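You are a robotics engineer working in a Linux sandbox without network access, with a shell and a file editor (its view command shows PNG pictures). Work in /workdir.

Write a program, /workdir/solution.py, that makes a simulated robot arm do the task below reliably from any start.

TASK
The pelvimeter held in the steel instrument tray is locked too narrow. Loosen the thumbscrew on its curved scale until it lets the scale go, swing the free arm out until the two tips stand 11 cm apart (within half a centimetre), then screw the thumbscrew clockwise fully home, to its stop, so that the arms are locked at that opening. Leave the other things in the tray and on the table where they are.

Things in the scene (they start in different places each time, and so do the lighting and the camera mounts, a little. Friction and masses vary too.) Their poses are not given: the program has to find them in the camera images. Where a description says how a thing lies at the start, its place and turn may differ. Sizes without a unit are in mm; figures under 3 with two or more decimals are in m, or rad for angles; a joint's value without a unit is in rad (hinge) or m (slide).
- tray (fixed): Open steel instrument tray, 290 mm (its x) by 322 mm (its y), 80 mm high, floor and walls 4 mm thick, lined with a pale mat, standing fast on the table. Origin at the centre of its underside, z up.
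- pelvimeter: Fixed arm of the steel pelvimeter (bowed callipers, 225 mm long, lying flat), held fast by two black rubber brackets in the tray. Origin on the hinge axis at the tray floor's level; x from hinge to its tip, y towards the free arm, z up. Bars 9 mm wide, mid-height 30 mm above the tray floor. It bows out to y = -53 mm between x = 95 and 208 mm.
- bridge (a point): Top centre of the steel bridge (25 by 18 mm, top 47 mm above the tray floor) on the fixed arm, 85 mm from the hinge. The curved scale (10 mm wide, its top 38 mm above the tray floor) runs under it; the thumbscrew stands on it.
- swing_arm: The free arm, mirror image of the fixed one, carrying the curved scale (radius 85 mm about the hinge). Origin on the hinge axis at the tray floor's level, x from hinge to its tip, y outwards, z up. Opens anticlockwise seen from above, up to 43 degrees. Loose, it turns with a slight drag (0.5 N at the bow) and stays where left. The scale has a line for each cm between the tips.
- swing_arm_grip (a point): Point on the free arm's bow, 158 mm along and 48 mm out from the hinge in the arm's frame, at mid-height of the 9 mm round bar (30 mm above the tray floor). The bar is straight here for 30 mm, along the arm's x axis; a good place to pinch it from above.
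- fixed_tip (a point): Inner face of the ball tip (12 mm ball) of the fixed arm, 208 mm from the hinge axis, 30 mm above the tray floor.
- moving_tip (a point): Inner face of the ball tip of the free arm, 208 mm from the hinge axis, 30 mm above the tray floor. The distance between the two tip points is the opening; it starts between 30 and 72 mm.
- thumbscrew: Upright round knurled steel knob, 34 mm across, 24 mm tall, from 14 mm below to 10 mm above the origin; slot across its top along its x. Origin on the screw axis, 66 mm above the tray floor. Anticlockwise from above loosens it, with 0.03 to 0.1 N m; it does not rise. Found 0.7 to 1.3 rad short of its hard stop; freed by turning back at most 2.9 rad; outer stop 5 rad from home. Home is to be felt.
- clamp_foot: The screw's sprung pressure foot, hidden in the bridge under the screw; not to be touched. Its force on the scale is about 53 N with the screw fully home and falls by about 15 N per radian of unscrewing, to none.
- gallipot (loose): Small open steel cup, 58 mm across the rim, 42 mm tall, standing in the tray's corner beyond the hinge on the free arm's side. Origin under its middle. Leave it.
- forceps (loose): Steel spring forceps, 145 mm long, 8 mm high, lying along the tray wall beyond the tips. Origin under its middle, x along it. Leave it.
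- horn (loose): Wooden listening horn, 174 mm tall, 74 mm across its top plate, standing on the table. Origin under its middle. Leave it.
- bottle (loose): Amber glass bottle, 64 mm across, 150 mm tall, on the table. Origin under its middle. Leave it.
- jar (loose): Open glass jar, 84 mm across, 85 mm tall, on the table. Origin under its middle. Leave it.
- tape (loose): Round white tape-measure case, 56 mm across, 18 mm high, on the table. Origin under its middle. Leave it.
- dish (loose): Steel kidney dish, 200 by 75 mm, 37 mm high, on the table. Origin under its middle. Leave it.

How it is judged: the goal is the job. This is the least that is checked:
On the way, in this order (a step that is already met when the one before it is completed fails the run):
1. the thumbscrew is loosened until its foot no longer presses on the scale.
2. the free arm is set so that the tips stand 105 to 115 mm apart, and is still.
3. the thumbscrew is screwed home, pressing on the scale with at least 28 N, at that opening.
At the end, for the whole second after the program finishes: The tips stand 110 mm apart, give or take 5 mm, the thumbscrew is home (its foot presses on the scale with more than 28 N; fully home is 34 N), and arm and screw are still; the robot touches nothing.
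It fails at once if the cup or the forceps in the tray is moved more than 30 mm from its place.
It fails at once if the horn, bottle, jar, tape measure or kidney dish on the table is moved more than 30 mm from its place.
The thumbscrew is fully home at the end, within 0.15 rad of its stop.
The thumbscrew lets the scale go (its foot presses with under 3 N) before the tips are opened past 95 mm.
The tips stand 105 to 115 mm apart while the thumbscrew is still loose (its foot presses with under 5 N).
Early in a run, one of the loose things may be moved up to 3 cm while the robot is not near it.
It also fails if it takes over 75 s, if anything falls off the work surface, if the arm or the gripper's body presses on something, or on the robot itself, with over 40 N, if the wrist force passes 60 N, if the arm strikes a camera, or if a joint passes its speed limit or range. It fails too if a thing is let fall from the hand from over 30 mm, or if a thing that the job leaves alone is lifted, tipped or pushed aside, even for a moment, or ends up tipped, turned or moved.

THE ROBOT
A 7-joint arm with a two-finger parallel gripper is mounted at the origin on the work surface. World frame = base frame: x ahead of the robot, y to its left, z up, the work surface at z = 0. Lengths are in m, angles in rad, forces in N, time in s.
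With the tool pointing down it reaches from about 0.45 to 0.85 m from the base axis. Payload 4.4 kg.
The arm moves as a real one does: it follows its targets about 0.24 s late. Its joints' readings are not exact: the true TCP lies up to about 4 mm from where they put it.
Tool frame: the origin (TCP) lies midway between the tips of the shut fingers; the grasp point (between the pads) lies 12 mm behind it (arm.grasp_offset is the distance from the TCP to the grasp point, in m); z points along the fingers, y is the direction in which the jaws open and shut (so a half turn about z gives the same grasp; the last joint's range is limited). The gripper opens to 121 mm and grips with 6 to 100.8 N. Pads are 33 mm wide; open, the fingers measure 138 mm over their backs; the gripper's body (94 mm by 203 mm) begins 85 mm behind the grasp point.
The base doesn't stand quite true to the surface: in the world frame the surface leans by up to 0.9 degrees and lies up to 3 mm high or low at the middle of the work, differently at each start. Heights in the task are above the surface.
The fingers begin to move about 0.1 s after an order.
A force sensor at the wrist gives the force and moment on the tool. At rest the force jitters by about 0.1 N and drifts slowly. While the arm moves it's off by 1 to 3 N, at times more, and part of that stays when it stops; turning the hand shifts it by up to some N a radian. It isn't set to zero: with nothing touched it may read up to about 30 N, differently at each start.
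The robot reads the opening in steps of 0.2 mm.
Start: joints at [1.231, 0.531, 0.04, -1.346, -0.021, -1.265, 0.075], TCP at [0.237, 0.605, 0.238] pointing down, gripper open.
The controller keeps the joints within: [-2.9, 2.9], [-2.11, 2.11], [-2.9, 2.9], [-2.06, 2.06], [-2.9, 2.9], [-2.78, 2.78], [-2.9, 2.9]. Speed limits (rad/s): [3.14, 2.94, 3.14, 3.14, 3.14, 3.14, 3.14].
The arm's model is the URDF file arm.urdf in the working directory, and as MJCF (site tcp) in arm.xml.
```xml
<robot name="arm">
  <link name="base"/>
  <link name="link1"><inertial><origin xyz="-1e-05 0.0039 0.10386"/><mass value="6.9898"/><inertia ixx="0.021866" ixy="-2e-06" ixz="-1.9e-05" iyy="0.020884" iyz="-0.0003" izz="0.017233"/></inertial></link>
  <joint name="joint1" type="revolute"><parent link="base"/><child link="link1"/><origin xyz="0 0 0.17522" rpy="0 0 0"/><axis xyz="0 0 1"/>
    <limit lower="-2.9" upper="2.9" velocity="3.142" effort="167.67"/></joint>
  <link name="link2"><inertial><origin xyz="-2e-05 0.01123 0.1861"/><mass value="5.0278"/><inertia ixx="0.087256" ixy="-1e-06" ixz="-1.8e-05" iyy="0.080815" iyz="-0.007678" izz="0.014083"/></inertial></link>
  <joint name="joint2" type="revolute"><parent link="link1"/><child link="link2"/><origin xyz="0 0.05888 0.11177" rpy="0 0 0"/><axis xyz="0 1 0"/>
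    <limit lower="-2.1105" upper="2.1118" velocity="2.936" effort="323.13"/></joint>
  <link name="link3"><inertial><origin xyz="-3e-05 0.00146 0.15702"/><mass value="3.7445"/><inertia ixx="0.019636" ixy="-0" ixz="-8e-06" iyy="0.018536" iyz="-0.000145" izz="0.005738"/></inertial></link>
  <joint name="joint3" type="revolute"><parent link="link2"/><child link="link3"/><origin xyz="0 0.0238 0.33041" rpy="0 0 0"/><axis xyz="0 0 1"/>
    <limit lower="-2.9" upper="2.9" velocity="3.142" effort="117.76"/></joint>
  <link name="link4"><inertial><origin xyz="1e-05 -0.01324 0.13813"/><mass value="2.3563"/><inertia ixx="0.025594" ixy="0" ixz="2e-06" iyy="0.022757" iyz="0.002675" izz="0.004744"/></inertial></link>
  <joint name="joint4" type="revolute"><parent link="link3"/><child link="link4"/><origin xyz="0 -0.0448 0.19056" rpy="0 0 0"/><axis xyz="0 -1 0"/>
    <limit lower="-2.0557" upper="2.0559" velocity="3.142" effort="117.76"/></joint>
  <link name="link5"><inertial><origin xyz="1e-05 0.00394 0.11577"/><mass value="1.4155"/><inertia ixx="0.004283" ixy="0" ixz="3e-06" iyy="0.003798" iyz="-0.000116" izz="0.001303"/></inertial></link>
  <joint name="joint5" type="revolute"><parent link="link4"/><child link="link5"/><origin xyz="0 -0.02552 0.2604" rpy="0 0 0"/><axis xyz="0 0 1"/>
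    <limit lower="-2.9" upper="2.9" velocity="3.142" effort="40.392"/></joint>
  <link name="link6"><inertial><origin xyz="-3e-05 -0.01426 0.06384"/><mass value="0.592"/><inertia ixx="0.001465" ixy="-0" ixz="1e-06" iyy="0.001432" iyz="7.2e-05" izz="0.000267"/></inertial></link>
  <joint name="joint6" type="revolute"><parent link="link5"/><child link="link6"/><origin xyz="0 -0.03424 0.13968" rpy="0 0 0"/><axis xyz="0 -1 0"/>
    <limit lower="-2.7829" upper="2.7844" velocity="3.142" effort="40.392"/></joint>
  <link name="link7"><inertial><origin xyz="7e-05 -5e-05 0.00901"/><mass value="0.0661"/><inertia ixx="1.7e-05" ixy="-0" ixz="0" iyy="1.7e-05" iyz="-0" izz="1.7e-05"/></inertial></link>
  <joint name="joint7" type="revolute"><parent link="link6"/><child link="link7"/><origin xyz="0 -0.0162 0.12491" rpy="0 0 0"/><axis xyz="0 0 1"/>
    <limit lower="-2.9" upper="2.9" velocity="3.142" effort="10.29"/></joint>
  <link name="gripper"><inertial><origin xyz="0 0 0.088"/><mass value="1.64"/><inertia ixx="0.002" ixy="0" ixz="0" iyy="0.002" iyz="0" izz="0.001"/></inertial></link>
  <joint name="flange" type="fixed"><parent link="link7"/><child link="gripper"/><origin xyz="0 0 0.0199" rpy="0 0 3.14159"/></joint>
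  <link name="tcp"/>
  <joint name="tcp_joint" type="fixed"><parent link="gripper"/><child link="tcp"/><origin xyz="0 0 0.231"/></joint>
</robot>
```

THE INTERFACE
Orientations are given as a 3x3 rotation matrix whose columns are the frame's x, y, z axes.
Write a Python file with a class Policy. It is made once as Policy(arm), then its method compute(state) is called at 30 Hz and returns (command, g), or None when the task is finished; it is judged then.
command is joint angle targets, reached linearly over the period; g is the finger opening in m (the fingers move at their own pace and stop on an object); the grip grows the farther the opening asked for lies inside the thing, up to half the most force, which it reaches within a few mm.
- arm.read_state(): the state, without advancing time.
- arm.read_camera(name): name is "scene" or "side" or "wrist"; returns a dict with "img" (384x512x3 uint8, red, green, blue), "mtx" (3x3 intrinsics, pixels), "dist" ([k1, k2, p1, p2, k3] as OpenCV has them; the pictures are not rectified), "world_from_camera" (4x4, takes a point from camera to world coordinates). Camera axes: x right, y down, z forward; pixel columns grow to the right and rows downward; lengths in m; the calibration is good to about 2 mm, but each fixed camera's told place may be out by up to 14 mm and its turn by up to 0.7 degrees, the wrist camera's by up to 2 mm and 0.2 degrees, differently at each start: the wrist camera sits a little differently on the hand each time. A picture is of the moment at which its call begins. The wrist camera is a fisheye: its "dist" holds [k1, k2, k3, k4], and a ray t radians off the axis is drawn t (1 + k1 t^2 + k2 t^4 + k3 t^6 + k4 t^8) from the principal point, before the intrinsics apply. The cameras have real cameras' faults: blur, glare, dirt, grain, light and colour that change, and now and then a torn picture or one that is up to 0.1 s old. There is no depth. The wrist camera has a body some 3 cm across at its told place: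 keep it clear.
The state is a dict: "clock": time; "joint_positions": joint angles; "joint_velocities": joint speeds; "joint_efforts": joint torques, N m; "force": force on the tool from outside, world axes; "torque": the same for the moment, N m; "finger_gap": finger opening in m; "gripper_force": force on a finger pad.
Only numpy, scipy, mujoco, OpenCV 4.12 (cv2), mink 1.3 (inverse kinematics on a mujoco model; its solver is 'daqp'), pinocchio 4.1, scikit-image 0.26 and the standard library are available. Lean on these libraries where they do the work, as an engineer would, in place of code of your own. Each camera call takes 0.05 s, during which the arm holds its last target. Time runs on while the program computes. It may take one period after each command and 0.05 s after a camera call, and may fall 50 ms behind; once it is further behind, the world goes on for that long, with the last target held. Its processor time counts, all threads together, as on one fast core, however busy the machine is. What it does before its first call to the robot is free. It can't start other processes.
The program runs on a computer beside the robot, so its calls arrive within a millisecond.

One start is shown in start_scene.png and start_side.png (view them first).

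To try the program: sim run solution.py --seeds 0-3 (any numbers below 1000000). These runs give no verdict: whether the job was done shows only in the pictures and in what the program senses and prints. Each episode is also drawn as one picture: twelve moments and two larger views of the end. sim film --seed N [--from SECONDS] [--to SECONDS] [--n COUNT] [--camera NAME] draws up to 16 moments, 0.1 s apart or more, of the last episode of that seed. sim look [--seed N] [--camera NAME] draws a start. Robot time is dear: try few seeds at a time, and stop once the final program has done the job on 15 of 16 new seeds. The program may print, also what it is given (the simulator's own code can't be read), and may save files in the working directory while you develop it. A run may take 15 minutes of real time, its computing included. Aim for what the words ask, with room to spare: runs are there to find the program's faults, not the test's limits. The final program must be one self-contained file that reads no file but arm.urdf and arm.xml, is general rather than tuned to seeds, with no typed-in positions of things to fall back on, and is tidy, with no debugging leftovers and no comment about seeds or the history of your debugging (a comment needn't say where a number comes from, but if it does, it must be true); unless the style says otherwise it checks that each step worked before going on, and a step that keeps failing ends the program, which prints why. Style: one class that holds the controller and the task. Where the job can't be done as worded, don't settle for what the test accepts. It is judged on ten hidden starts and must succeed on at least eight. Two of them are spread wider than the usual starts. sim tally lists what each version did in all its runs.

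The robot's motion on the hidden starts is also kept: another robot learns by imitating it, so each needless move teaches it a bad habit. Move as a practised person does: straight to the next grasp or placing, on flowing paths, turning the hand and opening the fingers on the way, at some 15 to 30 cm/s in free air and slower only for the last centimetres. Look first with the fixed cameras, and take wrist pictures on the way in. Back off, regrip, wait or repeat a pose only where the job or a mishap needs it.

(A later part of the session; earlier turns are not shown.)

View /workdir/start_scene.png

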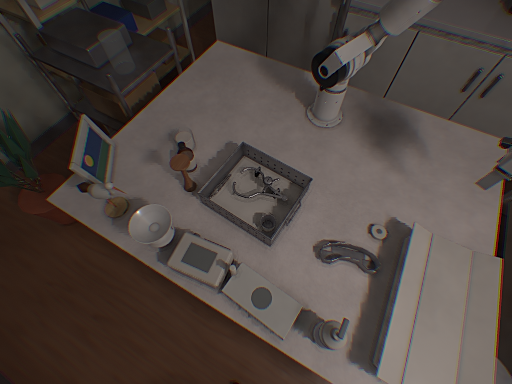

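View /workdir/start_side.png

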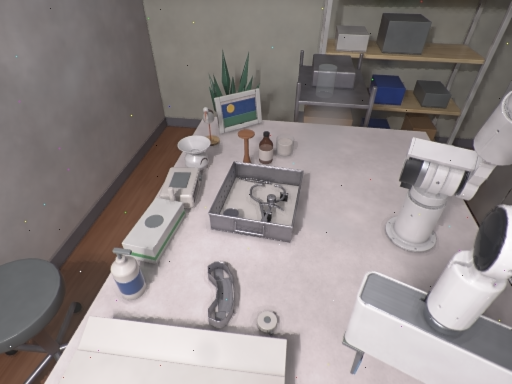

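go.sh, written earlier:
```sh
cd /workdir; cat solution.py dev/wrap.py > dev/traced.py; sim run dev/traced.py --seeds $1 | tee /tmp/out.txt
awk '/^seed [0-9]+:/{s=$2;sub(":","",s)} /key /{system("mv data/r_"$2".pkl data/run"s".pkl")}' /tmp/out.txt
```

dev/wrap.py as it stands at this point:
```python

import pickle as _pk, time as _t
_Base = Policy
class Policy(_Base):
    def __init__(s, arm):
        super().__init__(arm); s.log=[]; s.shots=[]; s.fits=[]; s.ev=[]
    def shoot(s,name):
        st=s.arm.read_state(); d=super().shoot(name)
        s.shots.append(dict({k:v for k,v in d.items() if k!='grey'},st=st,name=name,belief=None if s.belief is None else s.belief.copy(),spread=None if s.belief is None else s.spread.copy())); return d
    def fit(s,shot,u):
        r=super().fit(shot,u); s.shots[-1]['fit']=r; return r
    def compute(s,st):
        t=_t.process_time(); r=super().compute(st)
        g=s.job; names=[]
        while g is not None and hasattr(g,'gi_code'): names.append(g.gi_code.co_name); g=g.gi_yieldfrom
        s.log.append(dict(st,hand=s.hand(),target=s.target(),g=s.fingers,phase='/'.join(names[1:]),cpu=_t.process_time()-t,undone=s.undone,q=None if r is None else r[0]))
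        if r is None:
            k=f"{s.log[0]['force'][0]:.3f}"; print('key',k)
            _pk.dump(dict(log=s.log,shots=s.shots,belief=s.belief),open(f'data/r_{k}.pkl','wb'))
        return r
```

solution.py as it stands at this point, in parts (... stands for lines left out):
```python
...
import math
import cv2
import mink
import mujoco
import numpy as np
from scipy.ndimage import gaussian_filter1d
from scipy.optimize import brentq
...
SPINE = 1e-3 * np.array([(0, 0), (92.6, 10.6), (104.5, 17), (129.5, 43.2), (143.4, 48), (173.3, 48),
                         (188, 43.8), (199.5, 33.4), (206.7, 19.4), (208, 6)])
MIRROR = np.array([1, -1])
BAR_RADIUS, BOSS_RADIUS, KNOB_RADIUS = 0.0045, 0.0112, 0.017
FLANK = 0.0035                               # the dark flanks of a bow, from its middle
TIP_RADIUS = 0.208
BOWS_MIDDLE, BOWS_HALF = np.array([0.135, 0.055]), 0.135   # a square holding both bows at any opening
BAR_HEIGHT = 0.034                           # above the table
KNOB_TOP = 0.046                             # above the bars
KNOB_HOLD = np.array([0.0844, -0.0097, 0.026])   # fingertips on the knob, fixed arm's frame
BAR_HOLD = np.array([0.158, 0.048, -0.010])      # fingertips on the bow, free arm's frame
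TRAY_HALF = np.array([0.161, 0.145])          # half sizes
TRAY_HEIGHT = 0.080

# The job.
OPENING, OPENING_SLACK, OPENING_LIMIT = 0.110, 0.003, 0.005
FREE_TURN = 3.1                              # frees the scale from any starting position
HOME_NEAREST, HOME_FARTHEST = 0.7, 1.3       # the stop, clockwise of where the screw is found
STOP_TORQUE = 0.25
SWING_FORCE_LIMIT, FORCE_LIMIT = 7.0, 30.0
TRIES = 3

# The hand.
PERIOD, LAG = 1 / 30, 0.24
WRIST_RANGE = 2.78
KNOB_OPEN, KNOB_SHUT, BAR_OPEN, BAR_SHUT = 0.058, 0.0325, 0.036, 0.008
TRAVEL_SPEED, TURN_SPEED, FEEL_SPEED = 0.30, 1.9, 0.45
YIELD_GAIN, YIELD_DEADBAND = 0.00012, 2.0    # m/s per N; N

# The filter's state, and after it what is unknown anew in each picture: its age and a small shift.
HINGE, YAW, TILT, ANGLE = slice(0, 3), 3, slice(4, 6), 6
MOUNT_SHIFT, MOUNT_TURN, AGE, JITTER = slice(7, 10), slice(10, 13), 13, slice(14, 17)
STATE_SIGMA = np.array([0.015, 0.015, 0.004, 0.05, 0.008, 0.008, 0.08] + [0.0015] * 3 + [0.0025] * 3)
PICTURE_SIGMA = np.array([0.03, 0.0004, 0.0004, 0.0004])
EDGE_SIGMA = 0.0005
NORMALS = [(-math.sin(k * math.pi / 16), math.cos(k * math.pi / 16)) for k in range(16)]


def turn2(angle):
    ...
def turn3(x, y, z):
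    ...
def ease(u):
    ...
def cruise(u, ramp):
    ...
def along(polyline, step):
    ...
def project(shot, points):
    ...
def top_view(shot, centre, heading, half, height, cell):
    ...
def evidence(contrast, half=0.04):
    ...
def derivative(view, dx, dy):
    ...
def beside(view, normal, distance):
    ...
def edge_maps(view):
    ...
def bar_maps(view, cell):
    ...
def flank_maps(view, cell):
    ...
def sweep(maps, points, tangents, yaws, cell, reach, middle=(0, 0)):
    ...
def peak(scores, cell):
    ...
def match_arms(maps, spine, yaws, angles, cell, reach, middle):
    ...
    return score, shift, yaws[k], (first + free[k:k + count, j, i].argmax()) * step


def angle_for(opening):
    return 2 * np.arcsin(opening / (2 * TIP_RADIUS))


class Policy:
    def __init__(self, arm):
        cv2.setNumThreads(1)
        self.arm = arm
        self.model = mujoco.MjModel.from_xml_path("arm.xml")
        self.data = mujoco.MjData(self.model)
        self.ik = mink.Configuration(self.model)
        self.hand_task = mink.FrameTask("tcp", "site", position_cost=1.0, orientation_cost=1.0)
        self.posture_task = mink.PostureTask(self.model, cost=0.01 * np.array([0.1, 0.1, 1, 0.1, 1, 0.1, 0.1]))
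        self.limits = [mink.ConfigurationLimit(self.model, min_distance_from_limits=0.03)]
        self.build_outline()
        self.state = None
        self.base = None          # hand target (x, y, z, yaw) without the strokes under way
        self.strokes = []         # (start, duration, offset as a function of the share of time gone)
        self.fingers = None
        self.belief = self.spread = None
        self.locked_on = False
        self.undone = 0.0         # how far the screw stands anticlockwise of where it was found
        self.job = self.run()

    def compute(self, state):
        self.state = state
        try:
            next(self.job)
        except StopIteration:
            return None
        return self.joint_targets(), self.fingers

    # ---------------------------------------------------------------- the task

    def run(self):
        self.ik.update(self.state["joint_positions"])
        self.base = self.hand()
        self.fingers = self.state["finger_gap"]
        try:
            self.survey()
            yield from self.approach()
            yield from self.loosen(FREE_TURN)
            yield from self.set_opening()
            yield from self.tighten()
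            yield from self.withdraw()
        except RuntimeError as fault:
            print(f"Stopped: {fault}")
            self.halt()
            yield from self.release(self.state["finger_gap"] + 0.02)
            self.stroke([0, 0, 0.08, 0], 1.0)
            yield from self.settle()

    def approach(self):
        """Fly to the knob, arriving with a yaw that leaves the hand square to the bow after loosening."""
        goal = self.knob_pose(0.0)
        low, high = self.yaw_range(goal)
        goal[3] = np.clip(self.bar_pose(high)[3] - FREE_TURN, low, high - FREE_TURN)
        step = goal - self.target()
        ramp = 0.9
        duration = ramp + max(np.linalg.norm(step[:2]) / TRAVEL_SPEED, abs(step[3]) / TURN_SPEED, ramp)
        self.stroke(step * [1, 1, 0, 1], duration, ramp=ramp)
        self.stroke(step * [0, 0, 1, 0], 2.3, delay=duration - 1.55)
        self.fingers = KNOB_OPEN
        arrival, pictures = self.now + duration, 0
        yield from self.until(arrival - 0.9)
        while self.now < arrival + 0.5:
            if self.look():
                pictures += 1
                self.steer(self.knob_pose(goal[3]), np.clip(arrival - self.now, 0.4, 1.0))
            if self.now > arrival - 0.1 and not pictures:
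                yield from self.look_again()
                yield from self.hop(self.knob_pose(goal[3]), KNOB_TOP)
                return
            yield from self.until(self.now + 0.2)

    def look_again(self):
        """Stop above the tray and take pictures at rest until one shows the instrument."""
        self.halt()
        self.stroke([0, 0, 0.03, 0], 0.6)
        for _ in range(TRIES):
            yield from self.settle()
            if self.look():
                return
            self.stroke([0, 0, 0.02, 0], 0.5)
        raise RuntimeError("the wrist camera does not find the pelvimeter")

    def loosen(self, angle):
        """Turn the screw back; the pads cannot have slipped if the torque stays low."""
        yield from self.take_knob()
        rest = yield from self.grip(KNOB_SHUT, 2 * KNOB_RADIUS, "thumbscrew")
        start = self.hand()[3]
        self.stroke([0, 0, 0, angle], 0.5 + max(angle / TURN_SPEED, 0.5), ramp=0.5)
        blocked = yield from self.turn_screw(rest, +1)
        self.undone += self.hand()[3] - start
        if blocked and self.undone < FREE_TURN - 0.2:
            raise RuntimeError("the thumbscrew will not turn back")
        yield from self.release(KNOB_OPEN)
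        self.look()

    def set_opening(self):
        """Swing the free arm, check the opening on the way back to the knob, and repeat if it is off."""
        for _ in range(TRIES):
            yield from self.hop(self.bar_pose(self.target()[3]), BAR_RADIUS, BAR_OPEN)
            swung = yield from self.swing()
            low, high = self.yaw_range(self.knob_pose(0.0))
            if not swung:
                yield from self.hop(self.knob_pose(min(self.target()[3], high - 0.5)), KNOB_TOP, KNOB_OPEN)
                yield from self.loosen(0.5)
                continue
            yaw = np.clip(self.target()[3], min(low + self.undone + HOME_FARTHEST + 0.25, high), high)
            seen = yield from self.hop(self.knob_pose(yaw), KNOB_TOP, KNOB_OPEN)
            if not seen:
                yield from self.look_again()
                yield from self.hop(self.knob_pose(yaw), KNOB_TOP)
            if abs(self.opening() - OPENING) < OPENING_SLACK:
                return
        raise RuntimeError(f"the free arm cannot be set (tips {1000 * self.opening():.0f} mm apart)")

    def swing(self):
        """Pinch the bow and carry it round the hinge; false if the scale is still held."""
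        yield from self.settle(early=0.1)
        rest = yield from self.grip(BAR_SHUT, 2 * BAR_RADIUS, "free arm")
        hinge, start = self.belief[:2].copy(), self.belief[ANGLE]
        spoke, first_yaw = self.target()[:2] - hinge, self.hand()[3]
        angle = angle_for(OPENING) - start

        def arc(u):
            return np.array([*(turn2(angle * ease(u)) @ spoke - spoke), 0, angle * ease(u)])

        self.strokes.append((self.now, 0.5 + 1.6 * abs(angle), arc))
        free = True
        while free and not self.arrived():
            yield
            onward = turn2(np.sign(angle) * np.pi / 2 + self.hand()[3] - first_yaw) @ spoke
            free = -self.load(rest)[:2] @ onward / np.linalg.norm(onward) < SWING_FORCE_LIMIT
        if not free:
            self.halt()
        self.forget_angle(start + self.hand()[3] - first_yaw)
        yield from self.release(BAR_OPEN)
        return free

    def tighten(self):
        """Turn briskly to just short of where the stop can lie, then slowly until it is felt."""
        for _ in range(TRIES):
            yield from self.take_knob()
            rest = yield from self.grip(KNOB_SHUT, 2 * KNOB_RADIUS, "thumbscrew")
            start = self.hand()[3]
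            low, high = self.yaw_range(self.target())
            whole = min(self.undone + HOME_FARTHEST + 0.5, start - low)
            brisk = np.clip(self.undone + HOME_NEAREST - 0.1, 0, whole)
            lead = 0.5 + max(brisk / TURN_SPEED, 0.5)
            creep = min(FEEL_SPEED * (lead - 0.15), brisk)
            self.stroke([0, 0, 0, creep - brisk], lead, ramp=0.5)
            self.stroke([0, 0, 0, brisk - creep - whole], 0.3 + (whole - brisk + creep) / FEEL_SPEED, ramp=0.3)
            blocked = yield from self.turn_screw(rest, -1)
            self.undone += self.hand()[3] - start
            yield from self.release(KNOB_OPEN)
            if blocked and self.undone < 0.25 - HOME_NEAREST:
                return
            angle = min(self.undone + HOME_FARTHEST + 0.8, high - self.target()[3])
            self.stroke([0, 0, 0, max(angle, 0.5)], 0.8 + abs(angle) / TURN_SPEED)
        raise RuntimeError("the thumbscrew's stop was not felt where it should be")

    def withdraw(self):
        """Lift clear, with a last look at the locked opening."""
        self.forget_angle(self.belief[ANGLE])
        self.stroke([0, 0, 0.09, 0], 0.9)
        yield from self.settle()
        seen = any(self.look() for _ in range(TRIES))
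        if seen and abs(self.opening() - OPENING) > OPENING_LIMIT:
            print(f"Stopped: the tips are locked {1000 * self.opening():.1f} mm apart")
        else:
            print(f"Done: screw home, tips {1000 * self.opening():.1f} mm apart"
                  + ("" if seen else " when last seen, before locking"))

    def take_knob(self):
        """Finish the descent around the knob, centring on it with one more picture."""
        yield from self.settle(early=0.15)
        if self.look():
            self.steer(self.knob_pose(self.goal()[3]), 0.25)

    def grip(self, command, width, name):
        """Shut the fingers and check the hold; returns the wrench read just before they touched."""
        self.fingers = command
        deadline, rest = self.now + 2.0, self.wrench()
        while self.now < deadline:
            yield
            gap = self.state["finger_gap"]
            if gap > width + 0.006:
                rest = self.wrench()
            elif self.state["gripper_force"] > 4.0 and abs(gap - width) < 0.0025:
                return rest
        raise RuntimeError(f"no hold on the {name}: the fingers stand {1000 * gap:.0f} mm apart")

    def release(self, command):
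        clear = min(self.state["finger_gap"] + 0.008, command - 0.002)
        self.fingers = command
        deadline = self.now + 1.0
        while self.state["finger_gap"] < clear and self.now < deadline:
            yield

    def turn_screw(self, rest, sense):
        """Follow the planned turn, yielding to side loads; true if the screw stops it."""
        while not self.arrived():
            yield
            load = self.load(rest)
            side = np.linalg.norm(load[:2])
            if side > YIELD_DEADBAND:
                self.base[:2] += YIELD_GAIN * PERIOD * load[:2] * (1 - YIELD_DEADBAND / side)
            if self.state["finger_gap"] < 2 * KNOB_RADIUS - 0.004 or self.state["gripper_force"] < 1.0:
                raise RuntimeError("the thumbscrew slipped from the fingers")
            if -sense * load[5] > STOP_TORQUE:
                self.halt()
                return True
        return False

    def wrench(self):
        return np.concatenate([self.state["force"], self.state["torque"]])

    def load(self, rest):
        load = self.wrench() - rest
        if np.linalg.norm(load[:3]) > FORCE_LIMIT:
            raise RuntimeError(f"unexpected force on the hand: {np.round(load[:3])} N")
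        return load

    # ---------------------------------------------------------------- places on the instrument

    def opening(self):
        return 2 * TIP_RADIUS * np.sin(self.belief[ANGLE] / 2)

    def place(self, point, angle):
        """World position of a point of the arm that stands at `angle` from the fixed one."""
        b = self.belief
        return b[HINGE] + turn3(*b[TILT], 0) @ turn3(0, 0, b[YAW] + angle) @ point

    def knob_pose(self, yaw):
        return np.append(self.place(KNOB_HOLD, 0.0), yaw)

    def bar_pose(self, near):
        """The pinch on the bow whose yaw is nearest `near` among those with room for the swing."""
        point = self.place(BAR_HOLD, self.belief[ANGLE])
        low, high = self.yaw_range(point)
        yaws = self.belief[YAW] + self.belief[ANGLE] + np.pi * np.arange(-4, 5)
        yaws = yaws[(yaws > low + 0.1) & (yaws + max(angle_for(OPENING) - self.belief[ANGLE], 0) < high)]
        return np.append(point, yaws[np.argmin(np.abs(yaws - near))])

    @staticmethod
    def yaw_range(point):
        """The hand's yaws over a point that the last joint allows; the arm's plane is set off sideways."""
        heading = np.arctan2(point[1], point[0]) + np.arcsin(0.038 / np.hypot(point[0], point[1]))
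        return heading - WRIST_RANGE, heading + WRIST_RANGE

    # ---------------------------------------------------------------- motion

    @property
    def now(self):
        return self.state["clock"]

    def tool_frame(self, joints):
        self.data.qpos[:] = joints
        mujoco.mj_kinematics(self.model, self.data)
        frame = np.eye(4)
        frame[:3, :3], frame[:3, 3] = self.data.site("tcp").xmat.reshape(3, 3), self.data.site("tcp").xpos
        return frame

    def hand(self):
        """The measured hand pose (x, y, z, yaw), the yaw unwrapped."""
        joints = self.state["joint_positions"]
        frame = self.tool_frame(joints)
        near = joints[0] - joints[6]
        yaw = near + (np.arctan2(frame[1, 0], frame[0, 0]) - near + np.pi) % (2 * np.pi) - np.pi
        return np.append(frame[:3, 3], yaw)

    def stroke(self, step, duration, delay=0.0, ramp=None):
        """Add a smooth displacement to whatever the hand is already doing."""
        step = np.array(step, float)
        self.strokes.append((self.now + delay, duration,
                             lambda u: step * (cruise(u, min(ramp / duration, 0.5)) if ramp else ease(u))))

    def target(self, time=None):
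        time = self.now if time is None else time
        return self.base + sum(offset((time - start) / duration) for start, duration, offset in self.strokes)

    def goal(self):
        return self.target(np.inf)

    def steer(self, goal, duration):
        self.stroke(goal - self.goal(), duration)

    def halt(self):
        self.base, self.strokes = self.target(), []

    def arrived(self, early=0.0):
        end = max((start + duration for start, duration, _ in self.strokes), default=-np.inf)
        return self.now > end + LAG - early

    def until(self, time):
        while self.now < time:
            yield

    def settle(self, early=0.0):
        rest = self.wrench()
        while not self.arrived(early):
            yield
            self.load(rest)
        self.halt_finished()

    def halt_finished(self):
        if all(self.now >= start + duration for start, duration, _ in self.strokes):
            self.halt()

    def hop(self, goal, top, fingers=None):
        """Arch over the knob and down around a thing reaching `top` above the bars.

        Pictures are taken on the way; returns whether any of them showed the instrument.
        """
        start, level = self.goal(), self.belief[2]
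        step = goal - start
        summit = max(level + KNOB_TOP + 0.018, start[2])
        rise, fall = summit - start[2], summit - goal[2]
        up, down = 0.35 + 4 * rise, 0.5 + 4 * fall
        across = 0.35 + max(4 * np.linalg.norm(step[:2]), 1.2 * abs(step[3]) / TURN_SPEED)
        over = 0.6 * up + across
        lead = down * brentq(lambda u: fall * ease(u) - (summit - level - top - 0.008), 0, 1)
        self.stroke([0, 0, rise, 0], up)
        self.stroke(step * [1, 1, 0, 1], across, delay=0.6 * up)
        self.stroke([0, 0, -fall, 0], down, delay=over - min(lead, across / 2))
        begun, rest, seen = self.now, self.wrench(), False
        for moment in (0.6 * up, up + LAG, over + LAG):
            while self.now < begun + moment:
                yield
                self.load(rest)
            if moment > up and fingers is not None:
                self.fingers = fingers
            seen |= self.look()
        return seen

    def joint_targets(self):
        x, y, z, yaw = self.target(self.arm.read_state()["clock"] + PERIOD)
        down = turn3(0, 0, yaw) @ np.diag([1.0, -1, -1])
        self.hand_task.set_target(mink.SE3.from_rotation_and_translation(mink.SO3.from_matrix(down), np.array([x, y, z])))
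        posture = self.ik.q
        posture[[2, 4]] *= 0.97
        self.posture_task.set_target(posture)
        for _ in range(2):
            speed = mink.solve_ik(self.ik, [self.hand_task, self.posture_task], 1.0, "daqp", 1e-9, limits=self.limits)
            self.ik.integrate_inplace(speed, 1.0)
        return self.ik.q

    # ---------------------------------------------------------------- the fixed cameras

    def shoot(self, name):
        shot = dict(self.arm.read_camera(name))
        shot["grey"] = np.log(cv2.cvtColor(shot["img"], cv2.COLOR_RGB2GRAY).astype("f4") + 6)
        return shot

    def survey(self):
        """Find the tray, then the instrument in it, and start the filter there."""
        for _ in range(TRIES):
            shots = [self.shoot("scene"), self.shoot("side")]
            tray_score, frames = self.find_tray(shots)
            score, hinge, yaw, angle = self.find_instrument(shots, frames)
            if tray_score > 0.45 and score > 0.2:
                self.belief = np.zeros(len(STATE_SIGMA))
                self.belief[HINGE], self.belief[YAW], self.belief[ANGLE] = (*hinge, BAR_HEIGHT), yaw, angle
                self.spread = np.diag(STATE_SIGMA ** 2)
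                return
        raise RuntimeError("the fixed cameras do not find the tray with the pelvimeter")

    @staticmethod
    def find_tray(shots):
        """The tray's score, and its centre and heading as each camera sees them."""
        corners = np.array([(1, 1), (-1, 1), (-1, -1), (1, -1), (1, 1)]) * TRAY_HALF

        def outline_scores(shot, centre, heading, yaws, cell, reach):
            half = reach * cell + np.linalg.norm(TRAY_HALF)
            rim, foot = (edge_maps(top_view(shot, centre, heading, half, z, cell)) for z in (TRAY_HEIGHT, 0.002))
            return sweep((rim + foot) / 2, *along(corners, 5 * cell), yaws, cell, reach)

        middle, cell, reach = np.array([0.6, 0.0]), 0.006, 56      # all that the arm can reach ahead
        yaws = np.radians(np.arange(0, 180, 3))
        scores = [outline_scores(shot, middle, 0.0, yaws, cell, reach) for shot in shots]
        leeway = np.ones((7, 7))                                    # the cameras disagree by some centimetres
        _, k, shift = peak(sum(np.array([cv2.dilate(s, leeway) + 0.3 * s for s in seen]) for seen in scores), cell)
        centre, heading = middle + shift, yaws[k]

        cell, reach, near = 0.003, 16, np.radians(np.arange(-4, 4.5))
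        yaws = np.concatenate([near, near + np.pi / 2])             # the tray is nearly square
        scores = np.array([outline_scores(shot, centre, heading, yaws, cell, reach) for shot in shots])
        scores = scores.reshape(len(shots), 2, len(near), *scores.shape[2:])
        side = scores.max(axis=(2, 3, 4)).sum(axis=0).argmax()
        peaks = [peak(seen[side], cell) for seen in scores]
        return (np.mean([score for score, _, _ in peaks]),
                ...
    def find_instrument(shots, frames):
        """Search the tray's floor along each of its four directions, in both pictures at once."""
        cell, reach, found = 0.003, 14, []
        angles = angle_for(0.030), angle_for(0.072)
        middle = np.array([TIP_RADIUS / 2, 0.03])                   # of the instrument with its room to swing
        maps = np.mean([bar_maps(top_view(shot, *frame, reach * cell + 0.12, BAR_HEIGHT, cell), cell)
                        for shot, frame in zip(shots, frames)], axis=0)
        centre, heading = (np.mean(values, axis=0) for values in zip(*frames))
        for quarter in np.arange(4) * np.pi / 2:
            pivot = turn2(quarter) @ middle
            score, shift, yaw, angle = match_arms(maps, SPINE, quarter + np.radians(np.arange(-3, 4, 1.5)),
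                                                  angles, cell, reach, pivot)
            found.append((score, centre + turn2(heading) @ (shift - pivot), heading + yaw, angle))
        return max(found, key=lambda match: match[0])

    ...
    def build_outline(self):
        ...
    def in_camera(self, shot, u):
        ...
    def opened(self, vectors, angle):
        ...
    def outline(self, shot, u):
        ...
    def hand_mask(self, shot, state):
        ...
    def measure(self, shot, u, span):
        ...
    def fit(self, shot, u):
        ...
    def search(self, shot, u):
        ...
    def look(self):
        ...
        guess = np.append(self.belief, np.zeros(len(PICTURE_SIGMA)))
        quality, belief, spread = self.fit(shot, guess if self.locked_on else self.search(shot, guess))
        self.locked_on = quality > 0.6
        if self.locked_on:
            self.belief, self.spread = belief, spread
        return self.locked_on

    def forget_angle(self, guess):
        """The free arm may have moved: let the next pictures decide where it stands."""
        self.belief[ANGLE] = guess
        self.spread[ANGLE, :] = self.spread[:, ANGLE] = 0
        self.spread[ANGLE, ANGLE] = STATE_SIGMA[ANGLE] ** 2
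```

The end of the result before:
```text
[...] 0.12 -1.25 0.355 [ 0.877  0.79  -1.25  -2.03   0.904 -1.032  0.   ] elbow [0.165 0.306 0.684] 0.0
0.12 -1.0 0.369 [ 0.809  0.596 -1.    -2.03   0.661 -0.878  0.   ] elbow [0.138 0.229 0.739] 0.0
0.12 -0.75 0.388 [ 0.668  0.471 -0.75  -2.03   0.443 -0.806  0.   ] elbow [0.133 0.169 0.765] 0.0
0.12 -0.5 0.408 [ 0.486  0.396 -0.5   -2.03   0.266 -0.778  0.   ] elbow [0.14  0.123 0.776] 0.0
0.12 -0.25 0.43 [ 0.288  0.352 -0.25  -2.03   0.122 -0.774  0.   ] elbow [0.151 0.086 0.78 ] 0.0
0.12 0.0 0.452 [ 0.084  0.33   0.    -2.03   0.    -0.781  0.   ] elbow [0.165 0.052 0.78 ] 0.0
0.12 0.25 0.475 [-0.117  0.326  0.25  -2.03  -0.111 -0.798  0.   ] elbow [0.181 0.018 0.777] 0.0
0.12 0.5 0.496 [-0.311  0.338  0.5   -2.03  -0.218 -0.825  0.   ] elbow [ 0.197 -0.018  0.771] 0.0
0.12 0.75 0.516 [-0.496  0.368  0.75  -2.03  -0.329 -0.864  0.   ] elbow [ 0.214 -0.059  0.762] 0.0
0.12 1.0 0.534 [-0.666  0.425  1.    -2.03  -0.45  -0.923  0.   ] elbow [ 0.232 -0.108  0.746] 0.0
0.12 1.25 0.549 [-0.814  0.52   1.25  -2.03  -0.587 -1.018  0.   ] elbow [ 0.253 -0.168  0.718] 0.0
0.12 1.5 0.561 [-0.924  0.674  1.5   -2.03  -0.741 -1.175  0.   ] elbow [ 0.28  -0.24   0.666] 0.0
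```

```bash
cd /workdir; python - <<'E'
s=open('solution.py').read()
a=s.index("# The job."); b=s.index("# The filter's state")
s=s[:a]+'''# The job.
OPENING, OPENING_SLACK, OPENING_LIMIT = 0.110, 0.0025, 0.005
FREEING_TURN, SPARE_TURN = 2.9, 0.25         # frees the scale from any start; added for safety
HOME_NEAREST, HOME_FARTHEST = 0.7, 1.3       # the stop, clockwise of where the screw is found
STOP_TORQUE = 0.28
TORQUE_WANDER = 0.9                          # the most the sensor's zero is taken to shift per radian turned
BUMP_FORCE, SWING_FORCE, FORCE_LIMIT = 10.0, 7.0, 30.0
TRIES = 3

# The hand.
PERIOD, LAG = 1 / 30, 0.24
WRIST_RANGE = 2.78
NEAREST_REACH, REACH_PER_SWIVEL, MOST_SWIVEL = 0.51, 0.098, 1.25   # closer in, the elbow must swing aside
KNOB_OPEN, KNOB_SHUT, BAR_OPEN, BAR_SHUT = 0.058, 0.0326, 0.036, 0.0085
TRAVEL_SPEED, TURN_SPEED, FEEL_SPEED = 0.29, 1.9, 0.45
YIELD_GAIN, YIELD_DEADBAND = 0.00015, 2.0    # m/s per N; N

'''+s[b:]
a=s.index("class Policy:"); b=s.index("    # ---------------------------------------------------------------- the fixed cameras")
s=s[:a]+'''class Policy:
    """The task is a generator that yields once per control period; poses are (x, y, z, yaw)."""

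    def __init__(self, arm):
        cv2.setNumThreads(1)
        self.arm = arm
        self.model = mujoco.MjModel.from_xml_path("arm.xml")
        self.data = mujoco.MjData(self.model)
        self.ik = mink.Configuration(self.model)
        self.hand_task = mink.FrameTask("tcp", "site", position_cost=1.0, orientation_cost=1.0)
        self.elbow_task = mink.PostureTask(self.model, cost=0.01 * np.eye(7)[2])
        self.limits = [mink.ConfigurationLimit(self.model, min_distance_from_limits=0.03)]
        self.build_outline()
        self.state = None
        self.joints = self.fingers = None        # what is being commanded
        self.base = None                         # the hand's target without the strokes under way
        self.strokes = []                        # (start, duration, offset as a function of the share of time gone)
        self.swivel = None                       # the third joint's angle as a function of time
        self.rest = None                         # the wrist force with nothing touched
        self.belief = self.spread = None         # the filter's mean and covariance
        self.locked_on = False
        self.undone = 0.0                        # how far the screw stands anticlockwise of where it was found
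        self.job = self.run()

    def compute(self, state):
        self.state = state
        try:
            next(self.job)
        except StopIteration:
            return None
        due = self.arm.read_state()["clock"] + PERIOD
        self.joints = self.solve(self.target(due), self.swivel(due), self.joints, 2)
        return self.joints, self.fingers

    # ---------------------------------------------------------------- the task

    def run(self):
        self.joints, self.fingers, self.base = self.state["joint_positions"], self.state["finger_gap"], self.hand()
        if not self.survey():
            print("Stopped: the fixed cameras do not find the tray with the pelvimeter")
            return
        try:
            yield from self.approach()
            yield from self.loosen(FREEING_TURN + SPARE_TURN)
            yield from self.set_opening()
            yield from self.tighten()
        except RuntimeError as fault:
            print(f"Stopped: {fault}")
            yield from self.back_off(0.09)
        else:
            yield from self.withdraw()

    def approach(self):
        """Fly to the knob, arriving with the yaw that leaves the hand square to the bow after loosening."""
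        self.state = self.arm.read_state()
        radius = min(np.linalg.norm(self.place(KNOB_HOLD, 0.0)[:2]),
                     np.linalg.norm(self.place(BAR_HOLD, self.belief[ANGLE])[:2]) - 0.012)
        first, last = self.joints[2], -np.clip((NEAREST_REACH - radius) / REACH_PER_SWIVEL, 0, MOST_SWIVEL)
        begun, ramp = self.now, 0.9
        self.swivel = lambda time: first + (last - first) * ease((time - begun) / 2.4)
        low, high = self.yaw_range(self.place(KNOB_HOLD, 0.0))
        yaw = np.clip(min(self.bar_pose(high)[3], high) - FREEING_TURN - SPARE_TURN, low, high)
        hover = np.array([0, 0, 0.055, 0])
        step = self.knob_pose(yaw) + hover - self.target()
        duration = ramp + max(np.linalg.norm(step[:2]) / TRAVEL_SPEED, abs(step[3]) / TURN_SPEED, 1.2)
        self.stroke(step * [1, 1, 0, 1], duration, ramp=ramp)
        self.stroke(step * [0, 0, 1, 0], 2.2, delay=duration - 1.9)
        self.fingers = KNOB_OPEN
        yield from self.until(begun + duration - 0.45)

        # The fingers go down around the knob only once two wrist pictures agree on its place.
        surveyed, agreeing = self.belief.copy(), 0
        for attempt in range(1, 4 * TRIES + 1):
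            if self.look():
                agreeing += 1
                self.steer(self.knob_pose(yaw) + hover, 0.5)
                if agreeing == 2:
                    break
            elif attempt % 5 == 0:
                self.belief, self.spread, agreeing = surveyed.copy(), np.diag(STATE_SIGMA ** 2), 0
                hover[2] += 0.03
                self.steer(self.knob_pose(yaw) + hover, 0.6)
                yield from self.settle()
            yield from self.until(self.now + 0.2)
        else:
            raise RuntimeError("the wrist camera does not find the pelvimeter")
        self.stroke(-hover, 0.45 + 10 * hover[2])
        for _ in range(3):
            yield from self.until(self.now + 0.3)
            if self.look():
                self.steer(self.knob_pose(yaw), 0.3)

    def loosen(self, angle):
        """Turn the screw back; with the grip kept and the torque low, the pads cannot have slipped."""
        yield from self.take_knob()
        self.stroke([0, 0, 0, angle], 0.5 + max(angle / TURN_SPEED, 0.5), ramp=0.5)
        yield from self.turn_screw(+1)
        if self.undone < FREEING_TURN:
            raise RuntimeError("the thumbscrew will not turn back far enough")
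        yield from self.release(KNOB_OPEN)

    def set_opening(self):
        """Swing the free arm and measure the opening once it is let go; loosen more if it will not move."""
        yield from self.hop(self.bar_pose, BAR_RADIUS, BAR_OPEN)
        for _ in range(TRIES):
            free = yield from self.swing()
            yield from self.confirm()
            if abs(self.opening() - OPENING) < OPENING_SLACK:
                return
            if free:
                self.steer(self.bar_pose(self.goal()[3]), 0.7)
            else:
                yield from self.hop(lambda yaw: self.knob_pose(yaw, 0.5), KNOB_TOP, KNOB_OPEN)
                yield from self.loosen(0.5)
                yield from self.hop(self.bar_pose, BAR_RADIUS, BAR_OPEN)
        raise RuntimeError(f"the free arm cannot be set: the tips stand {1000 * self.opening():.0f} mm apart")

    def swing(self):
        """Pinch the bow and carry it round the hinge; false if the scale is still held."""
        yield from self.take(self.bar_pose, BAR_RADIUS, BAR_SHUT, 2 * BAR_RADIUS, "free arm")
        start, first_yaw = self.belief[ANGLE], self.hand()[3]
        spoke, angle = self.goal()[:2] - self.belief[:2], angle_for(OPENING) - start

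        def arc(u):
            return np.array([*(turn2(angle * ease(u)) @ spoke - spoke), 0, angle * ease(u)])

        self.strokes.append((self.now, 0.5 + 1.4 * abs(angle), arc))
        drag = 0.0
        while drag < SWING_FORCE and not self.arrived():
            yield
            onward = turn2(math.copysign(np.pi / 2, angle) + self.hand()[3] - first_yaw) @ spoke
            onward = np.append(onward / np.linalg.norm(onward), 0)
            load = self.load()
            self.give_way(load - (load @ onward) * onward)
            drag += 0.4 * (-load @ onward - drag)
        if drag >= SWING_FORCE:
            self.halt()
            self.steer(self.hand(), 0.2)
            yield from self.until(self.now + 0.2 + LAG)
        self.forget_angle(start + self.hand()[3] - first_yaw)
        yield from self.release(BAR_OPEN)
        return drag < SWING_FORCE

    def tighten(self):
        """Turn briskly to just short of where the stop can lie, then slowly until it is felt."""
        def ready(yaw):
            return self.knob_pose(yaw, -(max(self.undone + HOME_FARTHEST, 0) + SPARE_TURN))

        yield from self.hop(ready, KNOB_TOP, KNOB_OPEN)
        for _ in range(TRIES):
            yield from self.take_knob()
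            low, _ = self.yaw_range(self.goal()[:3])
            whole = min(max(self.undone + HOME_FARTHEST, 0) + 2 * SPARE_TURN, self.goal()[3] - low)
            brisk = np.clip(self.undone + HOME_NEAREST - 0.1, 0, whole)
            duration = 0.5 + max(brisk / TURN_SPEED, 0.5)
            surplus = max(brisk - FEEL_SPEED * (duration - 0.15), 0)     # on top of a steady slow turn
            self.stroke([0, 0, 0, -surplus], duration, ramp=0.5)
            self.stroke([0, 0, 0, surplus - whole], 0.3 + (whole - surplus) / FEEL_SPEED, ramp=0.3)
            stopped = yield from self.turn_screw(-1)
            yield from self.release(KNOB_OPEN)
            if stopped and self.undone < SPARE_TURN - HOME_NEAREST:
                return
            goal = ready(self.goal()[3])
            self.steer(goal, 0.6 + abs(goal[3] - self.goal()[3]))
        raise RuntimeError("the thumbscrew's stop was not felt where it should be")

    def withdraw(self):
        """Lift clear, with a last look at the locked opening."""
        self.forget_angle(self.belief[ANGLE])
        self.stroke([0, 0, 0.09, 0], 0.9)
        yield from self.settle()
        seen = any(self.look() for _ in range(TRIES))
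        opening = f"{1000 * self.opening():.1f} mm apart" + ("" if seen else " when last seen, before locking")
        if abs(self.opening() - OPENING) > OPENING_LIMIT:
            print(f"Stopped: the screw is home but the tips stand {opening}")
        else:
            print(f"Done: the screw is home and the tips stand {opening}")

    # ---------------------------------------------------------------- grasping and feeling

    def take_knob(self):
        yield from self.take(self.knob_pose, KNOB_TOP, KNOB_SHUT, 2 * KNOB_RADIUS, "thumbscrew")

    def take(self, pose, top, shut, width, name):
        """Finish the descent and grip; after a bump or a miss, rise, look and come down again."""
        opened = self.fingers
        for _ in range(TRIES):
            if (yield from self.settle(early=0.1)) and (yield from self.grip(shut, width)):
                return
            self.fingers = opened
            yield from self.back_off(0.05)
            self.forget_angle(self.belief[ANGLE])
            yield from self.confirm()
            yield from self.hop(pose, top, opened)
        raise RuntimeError(f"no hold on the {name}")

    def grip(self, shut, width):
        """Shut the fingers; true once they press on something of the expected width."""
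        self.fingers = shut
        deadline = self.now + 1.5
        while self.now < deadline:
            gap = self.state["finger_gap"]
            if gap > width + 0.008:
                self.rest = self.state["force"]
            elif self.state["gripper_force"] > 4.0 and abs(gap - width) < 0.002:
                return True
            yield
        return False

    def release(self, opened):
        clear, deadline = self.state["finger_gap"] + 0.003, self.now + 1.0
        self.fingers = opened
        while self.state["finger_gap"] < clear and self.now < deadline:
            yield

    def back_off(self, height):
        self.halt()
        if self.state["gripper_force"] > 1.0:
            yield from self.release(max(self.fingers, self.state["finger_gap"] + 0.02))
        self.stroke([0, 0, height, 0], 0.4 + 6 * height)
        yield from self.until(self.end() + LAG)

    def turn_screw(self, sense):
        """Follow the planned turn, yielding to side loads; true if a hard stop ends it.

        The torque's zero wanders as the hand turns, so the stop shows as a rise faster than that.
        """
        yaw, level, stopped = self.hand()[3], self.state["torque"][2], False
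        while not stopped and not self.arrived(early=0.08):
            yield
            turned = self.hand()[3] - yaw
            yaw += turned
            self.undone += turned
            torque = self.state["torque"][2]
            level += np.clip(torque - level, -TORQUE_WANDER * abs(turned), TORQUE_WANDER * abs(turned))
            stopped = sense * (level - torque) > STOP_TORQUE
            self.give_way(self.load())
            if self.state["finger_gap"] < 2 * KNOB_RADIUS - 0.003 or self.state["gripper_force"] < 1.0:
                raise RuntimeError("the thumbscrew slipped from the fingers")
        if stopped:
            self.halt()
        return stopped

    def load(self):
        load = self.state["force"] - self.rest
        if np.linalg.norm(load) > FORCE_LIMIT:
            raise RuntimeError(f"unexpected force on the hand: {np.round(load)} N")
        return load

    def give_way(self, load):
        size = np.linalg.norm(load)
        if size > YIELD_DEADBAND:
            self.base[:3] += YIELD_GAIN * PERIOD * load * (1 - YIELD_DEADBAND / size)

    # ---------------------------------------------------------------- places on the instrument

    def opening(self):
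        return 2 * TIP_RADIUS * np.sin(self.belief[ANGLE] / 2)

    def place(self, point, angle):
        """World position of a point of the arm that stands at `angle` from the fixed one."""
        belief = self.belief
        return belief[HINGE] + turn3(*belief[TILT], 0) @ turn3(0, 0, belief[YAW] + angle) @ point

    def knob_pose(self, yaw, turn=0.0):
        """The hold on the knob, at the yaw nearest `yaw` that leaves the wrist room for `turn`."""
        point = self.place(KNOB_HOLD, 0.0)
        if turn:
            low, high = self.yaw_range(point)
            yaw = min(max(yaw, low - min(turn, 0)), high - max(turn, 0))
        return np.append(point, yaw)

    def bar_pose(self, yaw):
        """The pinch on the bow, at the yaw nearest `yaw` that leaves the wrist room for the swing."""
        angle, wanted = self.belief[ANGLE], angle_for(OPENING)
        low, high = self.yaw_range(self.place(BAR_HOLD, wanted))
        yaws = self.belief[YAW] + angle + np.pi * np.arange(-5, 5)
        yaws = yaws[(yaws > low + 0.1) & (yaws + max(wanted - angle, 0) < high)]
        return np.append(self.place(BAR_HOLD, angle), yaws[np.argmin(np.abs(yaws - yaw))])

    # ---------------------------------------------------------------- motion

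    @property
    def now(self):
        return self.state["clock"]

    def tool_frame(self, joints):
        self.data.qpos[:] = joints
        mujoco.mj_kinematics(self.model, self.data)
        frame = np.eye(4)
        frame[:3, :3], frame[:3, 3] = self.data.site("tcp").xmat.reshape(3, 3), self.data.site("tcp").xpos
        return frame

    def hand(self):
        """The measured pose, its yaw unwrapped."""
        joints = self.state["joint_positions"]
        frame = self.tool_frame(joints)
        near = joints[0] - joints[6]
        yaw = near + (np.arctan2(frame[1, 0], frame[0, 0]) - near + np.pi) % (2 * np.pi) - np.pi
        return np.append(frame[:3, 3], yaw)

    def solve(self, pose, swivel, joints, rounds):
        """Joint angles, starting from `joints`, that put the hand at `pose` pointing down."""
        down = mink.SO3.from_matrix(turn3(0, 0, pose[3]) @ np.diag([1.0, -1, -1]))
        self.hand_task.set_target(mink.SE3.from_rotation_and_translation(down, pose[:3]))
        self.elbow_task.set_target(np.full(7, swivel))
        self.ik.update(joints)
        for _ in range(rounds):
            step = mink.solve_ik(self.ik, [self.hand_task, self.elbow_task], 1.0, "daqp", 1e-7, limits=self.limits)
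            self.ik.integrate_inplace(step, 1.0)
        return self.ik.q

    def yaw_range(self, point):
        """The yaws that the last joint allows the hand at a point."""
        bearing = np.arctan2(point[1], point[0])
        seed = np.array([bearing, *self.joints[1:6], 0.0])
        middle = bearing + self.solve(np.append(point, bearing), self.swivel(np.inf), seed, 5)[6]
        return middle - WRIST_RANGE, middle + WRIST_RANGE

    def stroke(self, step, duration, delay=0.0, ramp=None):
        """Add a smooth displacement to whatever the hand is already doing."""
        step = np.array(step, float)
        self.strokes.append((self.now + delay, duration,
                             lambda u: step * (cruise(u, min(ramp / duration, 0.5)) if ramp else ease(u))))

    def target(self, time=None):
        time = self.now if time is None else time
        return self.base + sum(offset((time - start) / duration) for start, duration, offset in self.strokes)

    def goal(self):
        return self.target(np.inf)

    def steer(self, goal, duration):
        self.stroke(goal - self.goal(), duration)

    def halt(self):
        self.base, self.strokes = self.target(), []

    def end(self):
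        return max((start + duration for start, duration, _ in self.strokes), default=-np.inf)

    def arrived(self, early=0.0):
        return self.now > self.end() + LAG - early

    def until(self, time):
        while self.now < time:
            yield

    def settle(self, early=0.0):
        """Let the planned motion run out; false at once if the hand bumps into something."""
        rest = self.state["force"]
        while not self.arrived(early):
            yield
            if np.linalg.norm(self.state["force"] - rest) > BUMP_FORCE:
                return False
        return True

    def hop(self, pose, top, fingers):
        """Arch over the knob to `pose(yaw)`, around a thing reaching `top` above the bars.

        Returns as the fingers near that top, having corrected the aim from pictures on the way.
        """
        start, level = self.goal(), self.belief[2]
        goal = pose(start[3])
        step = goal - start
        summit = max(level + KNOB_TOP + 0.018, start[2])
        rise, fall = summit - start[2], summit - goal[2]
        up, down = 0.35 + 4 * rise, 0.5 + 4 * fall
        across = 0.35 + max(4 * np.linalg.norm(step[:2]), 1.4 * abs(step[3]) / TURN_SPEED)
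        over = 0.6 * up + across
        lead = down * brentq(lambda u: fall * ease(u) - (summit - level - top - 0.008), 0, 1)
        self.stroke([0, 0, rise, 0], up)
        self.stroke(step * [1, 1, 0, 1], across, delay=0.6 * up)
        self.stroke([0, 0, -fall, 0], down, delay=over - min(lead, across / 2))
        begun = self.now
        yield from self.until(begun + 0.6 * up + LAG)
        self.fingers = fingers
        for moment in (over - 0.1, over + 0.15):
            yield from self.until(begun + moment)
            if self.look():
                self.steer(np.append(pose(goal[3])[:3], goal[3]), 0.25)

'''+s[b:]
a=s.index("    def survey(self):"); b=s.index("    @staticmethod\n    def find_tray")
s=s[:a]+'''    def survey(self):
        """Find the tray, then the instrument in it, and start the filter there; false if they are not seen."""
        for _ in range(TRIES):
            shots = [self.shoot("scene"), self.shoot("side")]
            tray_score, frames = self.find_tray(shots)
            score, hinge, yaw, angle = self.find_instrument(shots, frames)
            if tray_score > 0.4 and score > 0.2:
                self.belief = np.zeros(len(STATE_SIGMA))
                self.belief[HINGE], self.belief[YAW], self.belief[ANGLE] = (*hinge, BAR_HEIGHT), yaw, angle
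                self.spread = np.diag(STATE_SIGMA ** 2)
                return True
        return False

'''+s[b:]
s=s.replace("quarter + np.radians(np.arange(-3, 4, 1.5))","quarter + np.radians([-1.5, 0, 1.5])")
s=s.replace('''    def forget_angle(self''','''    def confirm(self):
        """Get a picture that shows both arms, rising for a wider view if the first ones do not."""
        for attempt in range(1, 3 * TRIES):
            if self.look():
                return
            if attempt % TRIES == 0:
                yield from self.back_off(0.04)
            yield
        raise RuntimeError("the wrist camera has lost sight of the pelvimeter")

    def forget_angle(self''')
open('solution.py','w').write(s)
s=open('dev/wrap.py').read()
s=s.replace("s.shots[-1]['fit']=r;","s.shots[-1]['fit']=(r[0],r[1].copy());")
open('dev/wrap.py','w').write(s)
E
sed -i 's/h\[:,3\],A(.target.)\[:,3\]\]/h[:,3],A("joint_positions")[:,[2,3,6]]]/' dev/rep.py
bash dev/go.sh 123; python dev/rep.py 123
```

View /tmp/p123.png

```text
seed 123: ran (20.47 s, 0.21 s of it while the program computed)
  peaks (forces smoothed over 0.04 s; joint_speed as a share of its limit): {'wrist_N': 9.71, 'joint_speed': 0.6}
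  printed:
    Done: the screw is home and the tips stand 110.1 mm apart
    key -11.223
seed 123 drawn, picture: /workdir/pics/film_34_123.png
1 run
0.00 approach/until u=0.00 | 4.72 loosen/take_knob/take/settle u=0.00 | 5.17 loosen/take_knob/take/grip u=0.00 | 5.54 loosen/turn_screw u=0.00 | 7.88 loosen/release u=3.12 | 8.04 set_opening/hop/until u=3.12 | 9.29 set_opening/swing/take/settle u=3.12 | 9.71 set_opening/swing/take/grip u=3.12 | 10.11 set_opening/swing u=3.12 | 11.34 set_opening/swing/release u=3.12 | 11.51 tighten/hop/until u=3.12 | 12.94 tighten/take_knob/take/settle u=3.12 | 13.36 tighten/take_knob/take/grip u=3.12 | 13.72 tighten/turn_screw u=3.12 | 17.79 tighten/release u=-1.22 | 17.96 withdraw/settle u=-1.22 | 19.12  u=-1.22 | 
  3.34 q=0.42 [460.1 -53.6  36.6 242.6  -0.1   0.1  10.7   0.1  -0.    0.4  -0.    0.   -0. ] open 38.7
  3.56 q=0.83 [459.  -54.1  35.3 242.5   0.1   0.1  11.    0.1  -0.    0.2   0.   -0.   -0. ] open 39.8
  3.77 q=0.96 [459.1 -55.   36.2 242.4   0.1   0.1  10.7   0.2   0.1   0.4   0.    0.    0. ] open 38.9
  4.09 q=0.96 [458.6 -53.6  37.4 242.7   0.    0.1  10.6   0.2   0.3   0.6   0.    0.    0. ] open 38.4
  4.41 q=0.96 [458.2 -52.7  37.8 242.8   0.    0.1  10.5   0.2   0.6   0.7  -0.    0.    0. ] open 38.2
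  4.72 q=1.00 [458.  -52.2  38.  242.8   0.    0.1  10.5   0.2   0.8   0.8  -0.    0.1   0. ] open 38.1
  9.04 q=0.42 [458.  -52.3  37.2 242.7  -0.2   0.5  10.5   0.    0.9   0.7  -0.    0.1   0.1] open 38.2
  9.29 q=0.77 [457.9 -52.8  37.8 242.9  -0.    0.3  10.5  -0.    0.4   0.7   0.    0.1   0.1] open 38.1
  11.51 q=0.70 [457.7 -52.8  37.9 242.9  -0.    0.5  30.9   0.    0.3   0.6   0.    0.1   0.1] open 110.7
  12.69 q=0.31 [457.7 -52.8  37.9 242.9  -0.    0.5  30.8   0.    0.3   0.6   0.    0.1   0.1] open 110.6
  12.94 q=0.42 [458.1 -52.7  38.  242.8  -0.1   0.4  30.9   0.2   0.5   0.7   0.    0.    0.2] open 110.8
  19.12 q=0.78 [457.9 -52.8  38.2 242.8   0.1   0.5  30.7   0.2   0.4   0.7   0.    0.    0.1] open 110.1
```

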